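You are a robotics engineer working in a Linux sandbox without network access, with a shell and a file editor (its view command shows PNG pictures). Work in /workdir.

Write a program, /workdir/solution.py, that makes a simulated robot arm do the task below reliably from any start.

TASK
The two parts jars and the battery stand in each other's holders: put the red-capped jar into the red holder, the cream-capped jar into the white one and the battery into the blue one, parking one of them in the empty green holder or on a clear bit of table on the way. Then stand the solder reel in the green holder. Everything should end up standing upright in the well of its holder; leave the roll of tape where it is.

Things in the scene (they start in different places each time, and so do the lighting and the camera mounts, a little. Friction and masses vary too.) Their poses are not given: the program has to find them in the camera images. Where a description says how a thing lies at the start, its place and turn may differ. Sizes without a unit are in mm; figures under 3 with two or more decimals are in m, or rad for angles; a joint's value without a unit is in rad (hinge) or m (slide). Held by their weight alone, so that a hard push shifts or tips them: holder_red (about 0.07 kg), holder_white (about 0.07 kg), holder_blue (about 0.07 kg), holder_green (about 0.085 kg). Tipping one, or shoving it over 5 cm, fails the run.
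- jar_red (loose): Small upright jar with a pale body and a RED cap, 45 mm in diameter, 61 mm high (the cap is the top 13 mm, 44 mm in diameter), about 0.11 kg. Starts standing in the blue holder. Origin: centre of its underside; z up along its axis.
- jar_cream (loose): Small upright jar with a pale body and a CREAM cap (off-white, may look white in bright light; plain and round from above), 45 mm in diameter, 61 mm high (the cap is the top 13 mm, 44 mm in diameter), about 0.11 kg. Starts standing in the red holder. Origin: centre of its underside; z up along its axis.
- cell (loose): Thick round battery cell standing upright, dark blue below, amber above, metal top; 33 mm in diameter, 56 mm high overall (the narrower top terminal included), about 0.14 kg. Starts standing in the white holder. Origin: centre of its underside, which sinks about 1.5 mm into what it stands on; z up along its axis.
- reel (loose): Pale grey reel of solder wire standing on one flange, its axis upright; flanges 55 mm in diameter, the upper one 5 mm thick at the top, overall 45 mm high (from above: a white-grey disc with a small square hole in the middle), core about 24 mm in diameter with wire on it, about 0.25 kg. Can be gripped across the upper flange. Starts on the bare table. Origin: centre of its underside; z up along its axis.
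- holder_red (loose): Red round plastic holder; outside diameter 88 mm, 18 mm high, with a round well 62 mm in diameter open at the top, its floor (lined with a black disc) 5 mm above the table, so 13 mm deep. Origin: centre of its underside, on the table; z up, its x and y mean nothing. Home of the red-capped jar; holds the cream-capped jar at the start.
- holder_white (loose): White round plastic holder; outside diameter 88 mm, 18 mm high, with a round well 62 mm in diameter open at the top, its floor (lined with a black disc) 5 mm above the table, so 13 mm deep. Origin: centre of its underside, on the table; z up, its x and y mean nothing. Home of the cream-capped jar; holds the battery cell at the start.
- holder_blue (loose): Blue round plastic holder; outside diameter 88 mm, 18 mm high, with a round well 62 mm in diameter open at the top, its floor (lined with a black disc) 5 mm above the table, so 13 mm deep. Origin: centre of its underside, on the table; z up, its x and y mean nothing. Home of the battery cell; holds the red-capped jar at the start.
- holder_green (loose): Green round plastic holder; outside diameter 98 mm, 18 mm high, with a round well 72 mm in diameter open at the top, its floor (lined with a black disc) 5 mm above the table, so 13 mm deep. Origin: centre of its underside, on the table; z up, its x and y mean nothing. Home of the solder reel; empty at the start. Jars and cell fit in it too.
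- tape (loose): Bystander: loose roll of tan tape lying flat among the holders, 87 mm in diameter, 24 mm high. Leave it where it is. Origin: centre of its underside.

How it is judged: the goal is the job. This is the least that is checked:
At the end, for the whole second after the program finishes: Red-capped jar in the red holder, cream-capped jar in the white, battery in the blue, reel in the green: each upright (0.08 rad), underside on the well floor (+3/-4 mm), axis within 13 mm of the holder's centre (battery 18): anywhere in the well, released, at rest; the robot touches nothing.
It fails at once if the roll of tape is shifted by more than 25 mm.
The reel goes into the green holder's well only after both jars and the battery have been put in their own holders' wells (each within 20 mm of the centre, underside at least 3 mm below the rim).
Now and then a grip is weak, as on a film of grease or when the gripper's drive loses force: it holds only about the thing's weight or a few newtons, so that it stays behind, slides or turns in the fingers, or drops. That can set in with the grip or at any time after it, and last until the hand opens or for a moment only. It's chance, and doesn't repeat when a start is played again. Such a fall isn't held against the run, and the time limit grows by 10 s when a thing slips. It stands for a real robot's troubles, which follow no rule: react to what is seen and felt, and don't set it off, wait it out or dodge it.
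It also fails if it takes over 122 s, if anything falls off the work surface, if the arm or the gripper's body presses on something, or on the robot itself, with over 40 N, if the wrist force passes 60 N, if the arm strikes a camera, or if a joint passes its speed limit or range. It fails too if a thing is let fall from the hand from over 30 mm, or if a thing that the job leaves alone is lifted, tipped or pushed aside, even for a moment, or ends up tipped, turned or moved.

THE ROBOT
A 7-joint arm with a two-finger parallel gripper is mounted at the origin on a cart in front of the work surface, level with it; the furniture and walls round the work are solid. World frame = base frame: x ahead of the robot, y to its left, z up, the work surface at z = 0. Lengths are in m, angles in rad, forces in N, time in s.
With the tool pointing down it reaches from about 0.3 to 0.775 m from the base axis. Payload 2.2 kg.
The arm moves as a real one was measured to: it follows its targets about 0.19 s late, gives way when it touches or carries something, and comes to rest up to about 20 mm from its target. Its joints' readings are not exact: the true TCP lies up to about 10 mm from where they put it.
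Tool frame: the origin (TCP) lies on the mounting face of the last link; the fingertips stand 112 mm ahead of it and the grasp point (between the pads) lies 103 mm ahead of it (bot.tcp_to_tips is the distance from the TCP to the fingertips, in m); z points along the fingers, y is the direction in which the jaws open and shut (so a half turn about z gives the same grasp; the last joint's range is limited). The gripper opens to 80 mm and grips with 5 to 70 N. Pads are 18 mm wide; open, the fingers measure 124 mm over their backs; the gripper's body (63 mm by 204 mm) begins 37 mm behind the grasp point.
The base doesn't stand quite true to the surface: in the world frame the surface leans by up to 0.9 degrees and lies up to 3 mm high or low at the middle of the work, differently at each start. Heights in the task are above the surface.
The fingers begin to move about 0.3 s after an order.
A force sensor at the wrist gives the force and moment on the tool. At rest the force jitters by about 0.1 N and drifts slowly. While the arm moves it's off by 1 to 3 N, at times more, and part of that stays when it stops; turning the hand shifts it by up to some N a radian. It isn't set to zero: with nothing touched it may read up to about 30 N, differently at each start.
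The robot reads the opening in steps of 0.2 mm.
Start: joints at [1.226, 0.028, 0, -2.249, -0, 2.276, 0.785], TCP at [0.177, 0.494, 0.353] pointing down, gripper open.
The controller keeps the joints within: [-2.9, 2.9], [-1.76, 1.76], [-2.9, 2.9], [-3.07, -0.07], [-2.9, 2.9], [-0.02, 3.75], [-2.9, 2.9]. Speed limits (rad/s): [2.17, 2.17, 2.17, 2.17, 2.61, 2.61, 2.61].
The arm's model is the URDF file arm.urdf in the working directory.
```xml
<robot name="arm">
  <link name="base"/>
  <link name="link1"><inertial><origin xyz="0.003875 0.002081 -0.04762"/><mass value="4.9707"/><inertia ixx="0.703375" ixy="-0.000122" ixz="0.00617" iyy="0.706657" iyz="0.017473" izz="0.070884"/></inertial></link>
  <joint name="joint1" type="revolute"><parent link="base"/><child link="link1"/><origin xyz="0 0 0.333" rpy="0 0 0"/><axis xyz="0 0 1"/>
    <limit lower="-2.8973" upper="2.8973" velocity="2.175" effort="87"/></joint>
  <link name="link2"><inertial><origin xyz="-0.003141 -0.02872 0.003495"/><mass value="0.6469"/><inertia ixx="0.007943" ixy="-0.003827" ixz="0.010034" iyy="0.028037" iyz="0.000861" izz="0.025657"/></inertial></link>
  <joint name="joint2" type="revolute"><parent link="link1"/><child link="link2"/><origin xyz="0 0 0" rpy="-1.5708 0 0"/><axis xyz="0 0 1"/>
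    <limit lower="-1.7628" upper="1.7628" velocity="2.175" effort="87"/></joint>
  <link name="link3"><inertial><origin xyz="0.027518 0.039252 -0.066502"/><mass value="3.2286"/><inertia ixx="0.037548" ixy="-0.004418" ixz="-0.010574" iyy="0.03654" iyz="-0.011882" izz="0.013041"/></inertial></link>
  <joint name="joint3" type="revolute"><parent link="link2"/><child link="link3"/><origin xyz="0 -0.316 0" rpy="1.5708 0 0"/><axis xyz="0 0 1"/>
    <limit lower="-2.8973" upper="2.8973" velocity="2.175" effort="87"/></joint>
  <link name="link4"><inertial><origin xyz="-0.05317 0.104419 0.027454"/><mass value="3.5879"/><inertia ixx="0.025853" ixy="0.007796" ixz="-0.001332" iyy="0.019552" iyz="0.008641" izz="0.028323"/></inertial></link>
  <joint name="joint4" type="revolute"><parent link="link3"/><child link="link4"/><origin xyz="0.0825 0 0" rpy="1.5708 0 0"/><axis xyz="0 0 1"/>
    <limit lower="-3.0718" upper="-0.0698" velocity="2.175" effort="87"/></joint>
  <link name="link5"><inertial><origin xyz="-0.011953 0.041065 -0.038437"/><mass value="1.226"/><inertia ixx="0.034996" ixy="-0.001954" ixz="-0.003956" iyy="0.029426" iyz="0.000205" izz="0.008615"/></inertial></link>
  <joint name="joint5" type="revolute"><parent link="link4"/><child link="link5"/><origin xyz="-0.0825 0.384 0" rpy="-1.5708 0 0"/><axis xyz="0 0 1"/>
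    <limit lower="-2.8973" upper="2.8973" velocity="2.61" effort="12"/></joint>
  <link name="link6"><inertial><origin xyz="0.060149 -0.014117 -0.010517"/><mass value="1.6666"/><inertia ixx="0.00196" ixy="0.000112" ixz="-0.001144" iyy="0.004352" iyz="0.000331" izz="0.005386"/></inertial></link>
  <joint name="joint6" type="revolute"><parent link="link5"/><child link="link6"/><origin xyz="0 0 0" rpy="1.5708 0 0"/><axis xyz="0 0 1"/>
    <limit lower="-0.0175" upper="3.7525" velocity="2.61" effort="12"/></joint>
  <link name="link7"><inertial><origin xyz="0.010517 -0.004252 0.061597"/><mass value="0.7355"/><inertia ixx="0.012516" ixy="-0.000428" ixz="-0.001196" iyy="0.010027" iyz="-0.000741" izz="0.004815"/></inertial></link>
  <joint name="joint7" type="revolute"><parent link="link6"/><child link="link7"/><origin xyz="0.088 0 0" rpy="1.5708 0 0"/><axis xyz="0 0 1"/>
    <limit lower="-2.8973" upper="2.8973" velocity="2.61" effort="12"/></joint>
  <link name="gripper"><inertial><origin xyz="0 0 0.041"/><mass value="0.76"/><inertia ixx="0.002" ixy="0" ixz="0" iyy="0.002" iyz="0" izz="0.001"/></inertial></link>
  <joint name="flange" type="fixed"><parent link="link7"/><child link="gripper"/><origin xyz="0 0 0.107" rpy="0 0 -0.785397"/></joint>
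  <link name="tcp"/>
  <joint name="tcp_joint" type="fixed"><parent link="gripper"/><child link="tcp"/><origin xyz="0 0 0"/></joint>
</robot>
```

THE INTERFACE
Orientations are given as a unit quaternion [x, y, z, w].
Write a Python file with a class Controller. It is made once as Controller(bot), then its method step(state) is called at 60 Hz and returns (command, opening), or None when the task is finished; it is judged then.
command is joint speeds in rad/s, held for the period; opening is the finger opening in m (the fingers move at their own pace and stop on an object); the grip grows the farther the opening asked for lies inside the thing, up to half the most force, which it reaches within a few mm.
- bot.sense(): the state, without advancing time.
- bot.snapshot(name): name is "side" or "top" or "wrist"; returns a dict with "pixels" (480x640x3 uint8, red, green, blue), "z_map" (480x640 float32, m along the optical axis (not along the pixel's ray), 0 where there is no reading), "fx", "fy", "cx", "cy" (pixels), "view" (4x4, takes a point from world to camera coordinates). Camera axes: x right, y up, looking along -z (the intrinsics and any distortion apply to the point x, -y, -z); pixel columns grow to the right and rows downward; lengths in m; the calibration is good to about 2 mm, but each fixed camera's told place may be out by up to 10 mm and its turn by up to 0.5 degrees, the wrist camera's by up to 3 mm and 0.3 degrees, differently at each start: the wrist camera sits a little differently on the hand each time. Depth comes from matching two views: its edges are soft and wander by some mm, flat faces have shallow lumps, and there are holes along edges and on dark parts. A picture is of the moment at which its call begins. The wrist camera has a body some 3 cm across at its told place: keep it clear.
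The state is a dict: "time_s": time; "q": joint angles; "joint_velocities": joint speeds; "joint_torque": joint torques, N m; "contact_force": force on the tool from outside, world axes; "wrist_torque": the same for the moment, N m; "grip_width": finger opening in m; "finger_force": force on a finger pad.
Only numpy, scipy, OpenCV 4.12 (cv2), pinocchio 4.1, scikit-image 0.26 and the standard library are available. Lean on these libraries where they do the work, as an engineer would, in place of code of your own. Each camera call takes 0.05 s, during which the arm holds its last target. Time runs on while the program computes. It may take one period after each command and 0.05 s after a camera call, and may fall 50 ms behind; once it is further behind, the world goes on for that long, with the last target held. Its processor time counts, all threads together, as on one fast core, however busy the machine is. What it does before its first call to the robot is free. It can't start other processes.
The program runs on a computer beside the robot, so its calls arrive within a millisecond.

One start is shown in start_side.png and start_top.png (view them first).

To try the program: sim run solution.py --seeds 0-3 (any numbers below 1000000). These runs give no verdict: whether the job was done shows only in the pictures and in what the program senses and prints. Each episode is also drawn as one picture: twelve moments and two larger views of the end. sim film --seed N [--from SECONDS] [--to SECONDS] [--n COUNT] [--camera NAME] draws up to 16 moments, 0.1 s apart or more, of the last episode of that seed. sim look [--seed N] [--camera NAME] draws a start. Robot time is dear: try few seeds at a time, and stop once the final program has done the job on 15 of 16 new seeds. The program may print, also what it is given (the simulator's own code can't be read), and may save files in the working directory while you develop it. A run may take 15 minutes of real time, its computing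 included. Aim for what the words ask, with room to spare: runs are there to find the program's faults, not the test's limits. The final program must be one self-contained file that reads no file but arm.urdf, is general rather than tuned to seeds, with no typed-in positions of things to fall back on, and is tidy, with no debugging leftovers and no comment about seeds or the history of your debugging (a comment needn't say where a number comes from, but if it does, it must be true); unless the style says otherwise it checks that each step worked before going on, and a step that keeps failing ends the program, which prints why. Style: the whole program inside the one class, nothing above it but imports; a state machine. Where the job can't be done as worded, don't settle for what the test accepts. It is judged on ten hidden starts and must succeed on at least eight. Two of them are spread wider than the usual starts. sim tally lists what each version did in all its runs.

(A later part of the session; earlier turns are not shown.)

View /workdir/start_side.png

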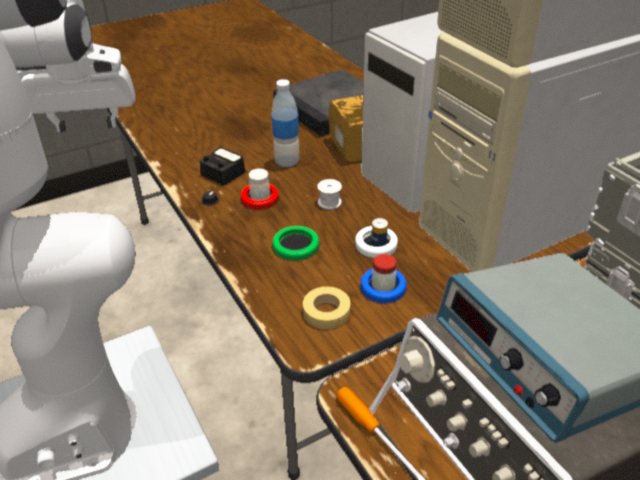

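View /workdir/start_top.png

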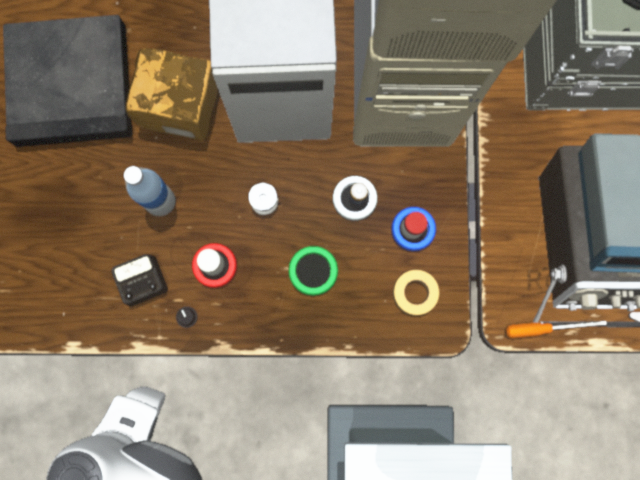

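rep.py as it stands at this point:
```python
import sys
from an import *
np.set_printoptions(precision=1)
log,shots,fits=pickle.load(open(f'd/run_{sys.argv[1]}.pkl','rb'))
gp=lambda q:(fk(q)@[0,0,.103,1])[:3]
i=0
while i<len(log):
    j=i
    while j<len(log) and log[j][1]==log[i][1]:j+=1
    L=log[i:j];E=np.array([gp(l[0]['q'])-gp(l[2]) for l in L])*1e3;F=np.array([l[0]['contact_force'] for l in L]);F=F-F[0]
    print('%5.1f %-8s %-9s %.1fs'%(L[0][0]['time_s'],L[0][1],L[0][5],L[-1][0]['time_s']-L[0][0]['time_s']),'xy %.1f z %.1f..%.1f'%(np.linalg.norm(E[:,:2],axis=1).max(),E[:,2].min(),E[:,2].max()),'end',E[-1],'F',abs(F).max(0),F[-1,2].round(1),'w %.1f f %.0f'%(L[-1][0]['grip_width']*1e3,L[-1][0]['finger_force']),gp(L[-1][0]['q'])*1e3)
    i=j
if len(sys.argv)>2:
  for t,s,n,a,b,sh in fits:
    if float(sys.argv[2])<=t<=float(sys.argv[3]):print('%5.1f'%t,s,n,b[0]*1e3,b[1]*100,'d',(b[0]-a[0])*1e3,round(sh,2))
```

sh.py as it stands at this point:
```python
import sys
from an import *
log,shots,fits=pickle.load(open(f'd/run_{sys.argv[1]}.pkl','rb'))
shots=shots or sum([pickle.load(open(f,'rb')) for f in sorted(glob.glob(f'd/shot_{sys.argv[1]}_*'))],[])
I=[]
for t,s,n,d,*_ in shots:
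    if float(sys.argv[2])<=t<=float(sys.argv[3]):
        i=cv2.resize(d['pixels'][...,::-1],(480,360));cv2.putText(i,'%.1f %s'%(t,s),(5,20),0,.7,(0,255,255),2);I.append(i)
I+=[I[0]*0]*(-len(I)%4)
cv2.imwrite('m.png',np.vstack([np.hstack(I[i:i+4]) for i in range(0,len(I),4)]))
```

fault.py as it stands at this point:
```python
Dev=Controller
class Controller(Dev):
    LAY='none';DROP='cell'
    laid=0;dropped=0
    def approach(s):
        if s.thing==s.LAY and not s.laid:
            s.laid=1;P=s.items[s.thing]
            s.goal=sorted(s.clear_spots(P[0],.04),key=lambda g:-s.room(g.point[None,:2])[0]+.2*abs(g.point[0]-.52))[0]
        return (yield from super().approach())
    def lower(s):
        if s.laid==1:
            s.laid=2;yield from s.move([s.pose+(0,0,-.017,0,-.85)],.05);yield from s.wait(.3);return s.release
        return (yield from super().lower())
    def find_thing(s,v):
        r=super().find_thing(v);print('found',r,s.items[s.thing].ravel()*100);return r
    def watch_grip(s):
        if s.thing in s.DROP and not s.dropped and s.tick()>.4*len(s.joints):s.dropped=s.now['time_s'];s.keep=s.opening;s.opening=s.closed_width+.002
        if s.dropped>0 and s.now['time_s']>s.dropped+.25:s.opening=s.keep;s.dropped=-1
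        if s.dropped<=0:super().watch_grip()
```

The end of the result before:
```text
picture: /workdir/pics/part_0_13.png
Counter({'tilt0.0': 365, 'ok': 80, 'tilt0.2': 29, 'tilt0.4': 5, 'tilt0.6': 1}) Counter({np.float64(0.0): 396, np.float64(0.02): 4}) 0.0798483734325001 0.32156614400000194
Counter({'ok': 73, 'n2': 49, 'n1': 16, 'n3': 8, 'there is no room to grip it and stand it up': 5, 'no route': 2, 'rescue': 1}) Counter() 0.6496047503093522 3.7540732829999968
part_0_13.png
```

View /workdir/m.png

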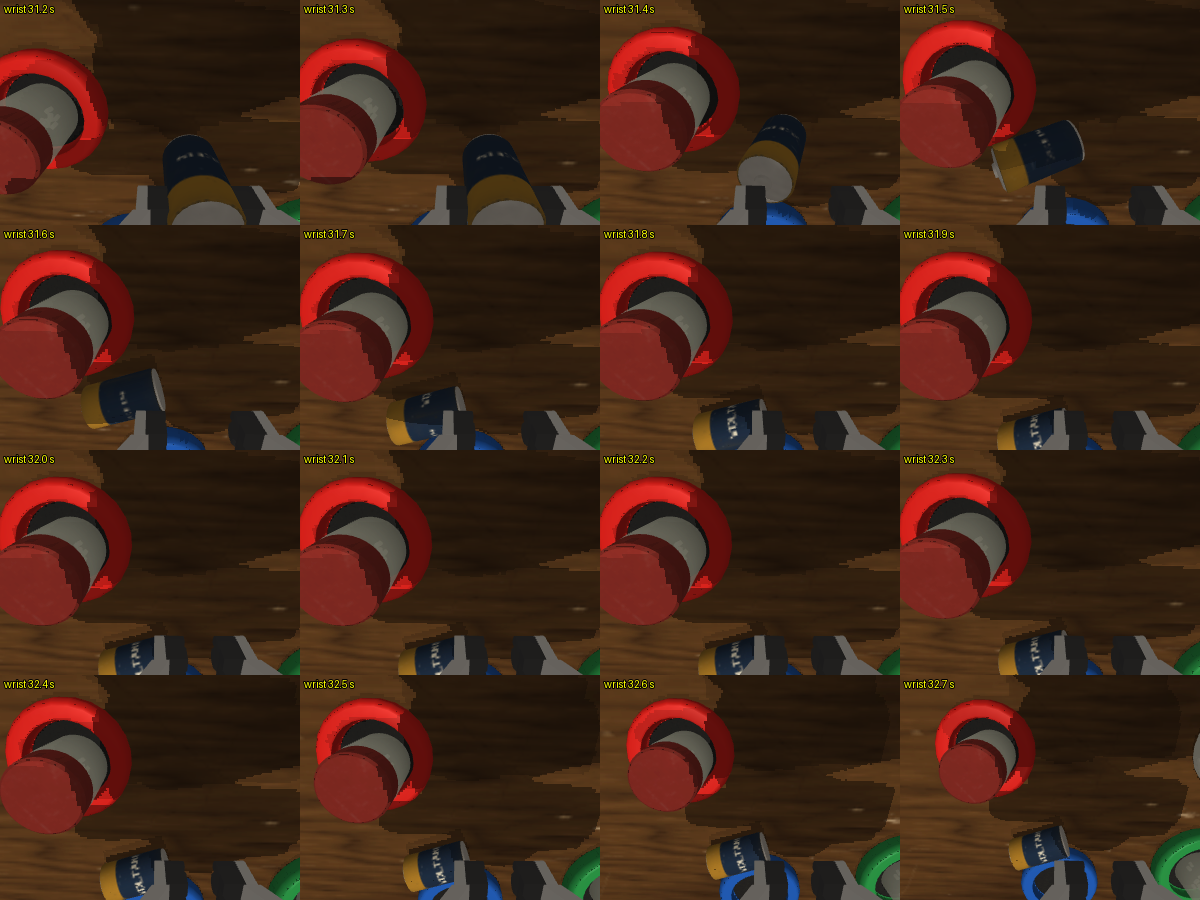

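```bash
cd /workdir; python - <<'E'
s=open('fault.py').read()
s=s.replace("LAY='none';DROP='cell'","LAY='jar_cream';DROP='reel'")
s=s.replace("s.laid=2;yield from s.move([s.pose+(0,0,-.017,0,-.85)],.05);yield from s.wait(.3);return s.release","""s.laid=2;P=np.array([np.r_[s.pose[:2],s.pose[2]-.017,y,t] for y in s.yaws_at(s.pose) for t in (-.85,.85)])
            for _,p in s.ranked(P,.02*abs(P[:,3]-s.pose[3]),s.held):
                r=s.plan_route(p,[s.backed_off(p)])
                if r is not None:break
            yield from s.move(r,.1);yield from s.wait(.3);s.goal.holder=None;yield from s.open_and_withdraw();return s.search""")
open('fault.py','w').write(s)
E
python mkdev.py fault.py; sim run dev.py --seeds 14; python rep.py 71547; python sh.py 71547 12 45
```

View /workdir/m.png

```text
seed 14: ran (77.38 s, 2.01 s of it while the program computed)
  peaks (forces smoothed over 0.04 s; joint_speed as a share of its limit): {'wrist_N': 3.72, 'joint_speed': 0.67}
  printed:
    found True [ 42.6  37.5   2.2  85.1 -52.3   4.9]
    61.7 s, carry (reel): the grip is giving way (slid 0 mm, turned 0.00 rad, 6 N)
    62.1 s, carry (reel): it left the fingers
    found True [ 46.2   0.    1.8 -34.8 -18.6  91.9]
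    Done after 75.8 s: everything stands in its holder.
    tag 71547 shots 51
    jar_red holder_red [ 0.2 -0.2  4.6] 0.031
    jar_cream holder_white [ 0.8 -0.7  4.7] 0.024
    cell holder_blue [ 0.6 -0.8  5.2] 0.029
    reel holder_green [ 1.5 -0.9  4.9] 0.038
seed 14 drawn, picture: /workdir/pics/film_17_14.png
1 run
  0.1 survey   None      3.2s xy 2.7 z -4.6..5.1 end [0.3 1.7 0.3] F [1.9 2.1 1.8] 0.2 w 79.9 f 0 [512.7 191.7 300.3]
  3.4 choose   None      0.0s xy 2.2 z 0.8..0.8 end [0.5 2.2 0.8] F [0. 0. 0.] 0.0 w 79.9 f 0 [512.9 192.2 300.8]
  3.5 approach jar_cream 1.3s xy 2.6 z -2.4..2.5 end [1.1 0.6 2.4] F [2.2 2.1 2.6] 0.3 w 73.0 f 0 [598.5 222.  135.4]
  4.9 grasp    jar_cream 2.0s xy 4.0 z -6.8..4.4 end [1.3 0.5 0.6] F [1.6 1.1 1.5] 0.1 w 44.2 f 35 [595.8 224.7  52.7]
  7.0 lift     jar_cream 0.9s xy 1.8 z -2.9..0.6 end [-0.2 -0.3  0.6] F [0.8 0.9 1.9] -0.6 w 44.2 f 35 [594.3 223.9  80.3]
  7.9 carry    jar_cream 2.0s xy 2.0 z -1.4..0.7 end [-0.6 -1.1 -0.7] F [1.1 1.4 1.2] -0.2 w 44.2 f 35 [459.4 350.3  74.5]
  9.9 lower    jar_cream 4.0s xy 28.5 z -4.1..4.4 end [ 1.2 -3.4 -0.5] F [2.1 2.2 2.9] 1.4 w 73.0 f 0 [409.1 378.2 110.6]
 13.9 search   jar_cream 2.9s xy 5.5 z -4.8..6.9 end [-0.5  0.9 -0.4] F [1.9 2.8 1.9] 0.2 w 79.9 f 0 [464.  319.2 179.6]
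 16.9 choose   jar_cream 0.0s xy 1.2 z 0.0..0.0 end [-0.1  1.2  0. ] F [0. 0. 0.] 0.0 w 79.9 f 0 [464.4 319.5 180. ]
 17.0 approach jar_red   1.7s xy 5.8 z -6.4..3.9 end [1.9 1.2 1.1] F [1.9 1.8 1.4] 1.1 w 73.0 f 0 [609.7 400.2 132.5]
 18.8 grasp    jar_red   2.0s xy 4.8 z -7.8..3.4 end [0.7 0.3 1.2] F [1.  1.7 2.1] 0.4 w 44.2 f 35 [603.6 403.4  53. ]
 20.8 lift     jar_red   0.9s xy 2.2 z -3.7..1.2 end [ 1.2  0.6 -0.5] F [1.  1.2 2.9] -1.6 w 44.2 f 35 [604.1 403.7  79.7]
 21.8 carry    jar_red   2.0s xy 2.8 z -2.3..2.1 end [-1.9 -0.3 -0.7] F [1.2 1.8 1.1] -0.4 w 44.2 f 35 [599.7 224.9  79.3]
 23.8 lower    jar_red   2.2s xy 2.4 z -0.6..2.3 end [-0.5 -0.4  2.3] F [2.1 0.9 9.9] 2.8 w 44.2 f 35 [599.  227.2  53.2]
 26.0 release  jar_red   1.6s xy 5.7 z -1.4..2.4 end [ 0.  -0.1 -1.1] F [2.2 1.2 3.2] -1.8 w 73.0 f 0 [598.7 226.8 132.1]
 27.6 verify   jar_red   0.0s xy 0.1 z -1.0..-1.0 end [ 0.  -0.1 -1. ] F [0. 0. 0.] 0.0 w 73.0 f 0 [598.7 226.8 132.1]
 27.7 choose   jar_red   0.0s xy 0.1 z -0.9..-0.9 end [ 0.1 -0.  -0.9] F [0. 0. 0.] 0.0 w 73.0 f 0 [598.8 226.8 132.2]
 27.7 approach cell      1.4s xy 5.4 z -6.0..5.3 end [-2.5  0.6  0.8] F [2.  2.5 1.7] -0.2 w 61.0 f 0 [500.7 107.5 129.9]
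 29.2 grasp    cell      2.0s xy 3.2 z -2.6..2.8 end [ 1.3  0.7 -0.2] F [1.  1.7 1.7] 1.2 w 32.4 f 35 [502.5 110.4  48.4]
 31.2 lift     cell      0.9s xy 1.6 z -4.0..1.0 end [-0.5 -0.1  1. ] F [1.  1.  4.7] -3.1 w 32.4 f 35 [500.8 109.6  75.5]
 32.2 carry    cell      3.2s xy 5.7 z -6.2..2.4 end [ 3.  -0.8  0.1] F [2.4 1.7 1.7] -0.3 w 32.4 f 35 [603.7 405.5  75. ]
 35.4 lower    cell      2.3s xy 2.6 z -1.2..2.8 end [-0.6 -0.3  2.8] F [2.5 2.1 7.3] 4.2 w 32.4 f 35 [600.6 405.6  49.1]
 37.7 release  cell      1.6s xy 5.7 z -0.7..3.7 end [ 0.8  0.8 -0.6] F [1.5 2.4 4. ] -2.3 w 61.0 f 0 [601.8 407.  128.5]
 39.3 verify   cell      0.0s xy 1.1 z -0.6..-0.6 end [ 0.8  0.8 -0.6] F [0. 0. 0.] 0.0 w 61.0 f 0 [601.8 407.  128.5]
 39.4 choose   cell      0.0s xy 1.2 z -0.5..-0.5 end [ 0.8  0.8 -0.5] F [0. 0. 0.] 0.0 w 61.0 f 0 [601.9 407.  128.6]
 39.4 approach jar_cream 4.3s xy 8.1 z -4.3..4.5 end [2.7 2.2 0.9] F [2.8 2.3 2.1] -0.4 w 73.0 f 0 [504.7 331.   90.9]
 43.8 grasp    jar_cream 2.9s xy 7.3 z -3.3..3.1 end [0.6 0.2 0.4] F [1.6 2.3 1.4] 0.5 w 44.4 f 35 [457.2 350.6  22.1]
 46.6 lift     jar_cream 1.0s xy 2.3 z -3.7..0.4 end [-0.7 -0.3 -0. ] F [1.  1.  2.6] -0.6 w 44.4 f 35 [455.8 350.1  55.8]
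 47.7 carry    jar_cream 4.0s xy 17.1 z -6.3..5.5 end [-0.2  0.6 -0.2] F [2.6 2.4 2.1] 0.1 w 44.4 f 35 [504.3 112.4  79.8]
 51.8 lower    jar_cream 2.5s xy 2.7 z -2.1..2.6 end [-0.2  0.6  2.6] F [1.2 0.9 5.2] 3.2 w 44.4 f 35 [500.5 106.6  48.6]
 54.3 release  jar_cream 1.6s xy 10.0 z -1.5..1.9 end [-3.3  0.2 -1.5] F [2.3 1.4 3.9] -2.9 w 73.0 f 0 [527.9  49.6  93.9]
 55.9 verify   jar_cream 0.0s xy 3.4 z -1.5..-1.5 end [-3.3  0.3 -1.5] F [0. 0. 0.] 0.0 w 73.0 f 0 [527.8  49.7  93.9]
 56.0 choose   jar_cream 0.0s xy 3.4 z -1.5..-1.5 end [-3.3  0.8 -1.5] F [0. 0. 0.] 0.0 w 73.0 f 0 [527.9  50.2  94. ]
 56.0 approach reel      1.6s xy 5.4 z -5.3..2.0 end [-0.4  0.1  0.3] F [1.2 1.7 2.2] 0.5 w 79.9 f 0 [564.1  25.2 127.6]
 57.6 grasp    reel      2.0s xy 4.4 z -4.1..3.6 end [ 1.1 -0.2  0. ] F [1.4 1.7 2.1] 1.8 w 51.2 f 35 [563.5  23.6  45.5]
 59.7 lift     reel      0.9s xy 1.8 z -5.7..0.0 end [-1.   0.1  0. ] F [0.9 1.5 6.3] -4.3 w 51.2 f 35 [561.4  23.8  71.8]
 60.6 carry    reel      1.0s xy 3.1 z -4.0..0.6 end [-1.6  0.8 -1.2] F [1.4 1.3 1.8] -0.2 w 51.2 f 35 [491.7  24.7  73.4]
 61.7 rescue   reel      0.0s xy 0.0 z 0.0..0.0 end [0. 0. 0.] F [0. 0. 0.] 0.0 w 51.7 f 6 [483.8  18.8  74.5]
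 61.7 carry    reel      0.4s xy 5.0 z 0.0..6.6 end [1.2 0.  4.3] F [2.9 3.3 4. ] 2.6 w 45.5 f 0 [473.7  10.1  80.1]
 62.1 search   reel      2.8s xy 4.4 z -4.1..3.8 end [-0.1  0.3  0.7] F [2.2 1.7 2.2] -0.0 w 79.9 f 0 [443.9  11.7 180.7]
 65.0 choose   reel      0.0s xy 0.3 z 0.8..0.8 end [-0.1  0.2  0.8] F [0. 0. 0.] 0.0 w 79.9 f 0 [444.   11.7 180.8]
 65.1 approach reel      2.6s xy 1.4 z -0.6..1.3 end [-0.1  0.5  0.7] F [1.8 1.4 1.5] -0.1 w 79.9 f 0 [447.6  -6.8 136.7]
 67.8 grasp    reel      2.0s xy 6.5 z -5.7..3.9 end [ 1.3  0.3 -0.7] F [1.3 1.1 2.1] 0.2 w 50.7 f 35 [443.4  -7.1  54.6]
 69.8 lift     reel      0.9s xy 1.9 z -4.0..0.8 end [-0.8 -0.1  0.8] F [1.3 0.9 4.5] -3.3 w 50.7 f 35 [441.3  -7.4  82.7]
 70.7 carry    reel      1.3s xy 7.4 z -4.3..7.2 end [ 0.8 -1.2 -1.6] F [1.7 1.3 1.5] 0.8 w 50.7 f 35 [446.   -9.3  72.6]
 72.1 lower    reel      1.9s xy 3.2 z -2.4..3.1 end [-0.2  0.3  3.1] F [1.8 1.2 4.2] 3.9 w 50.7 f 35 [440.2 -12.2  48.6]
 74.1 release  reel      1.6s xy 10.4 z -1.3..5.5 end [-2.7 -0.5 -1.3] F [1.8 1.4 3.5] -1.9 w 79.9 f 0 [469.3  -5.1 120.4]
 75.7 verify   reel      0.0s xy 2.8 z -1.3..-1.3 end [-2.7 -0.5 -1.3] F [0. 0. 0.] 0.0 w 79.9 f 0 [469.3  -5.1 120.4]
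 75.8 choose   reel      0.0s xy 2.8 z -1.3..-1.3 end [-2.7 -0.5 -1.3] F [0. 0. 0.] 0.0 w 79.9 f 0 [469.3  -5.1 120.4]
 75.8          reel      0.0s xy 2.8 z -1.3..-1.3 end [-2.7 -0.5 -1.3] F [0. 0. 0.] 0.0 w 79.9 f 0 [469.3  -5.1 120.4]
```

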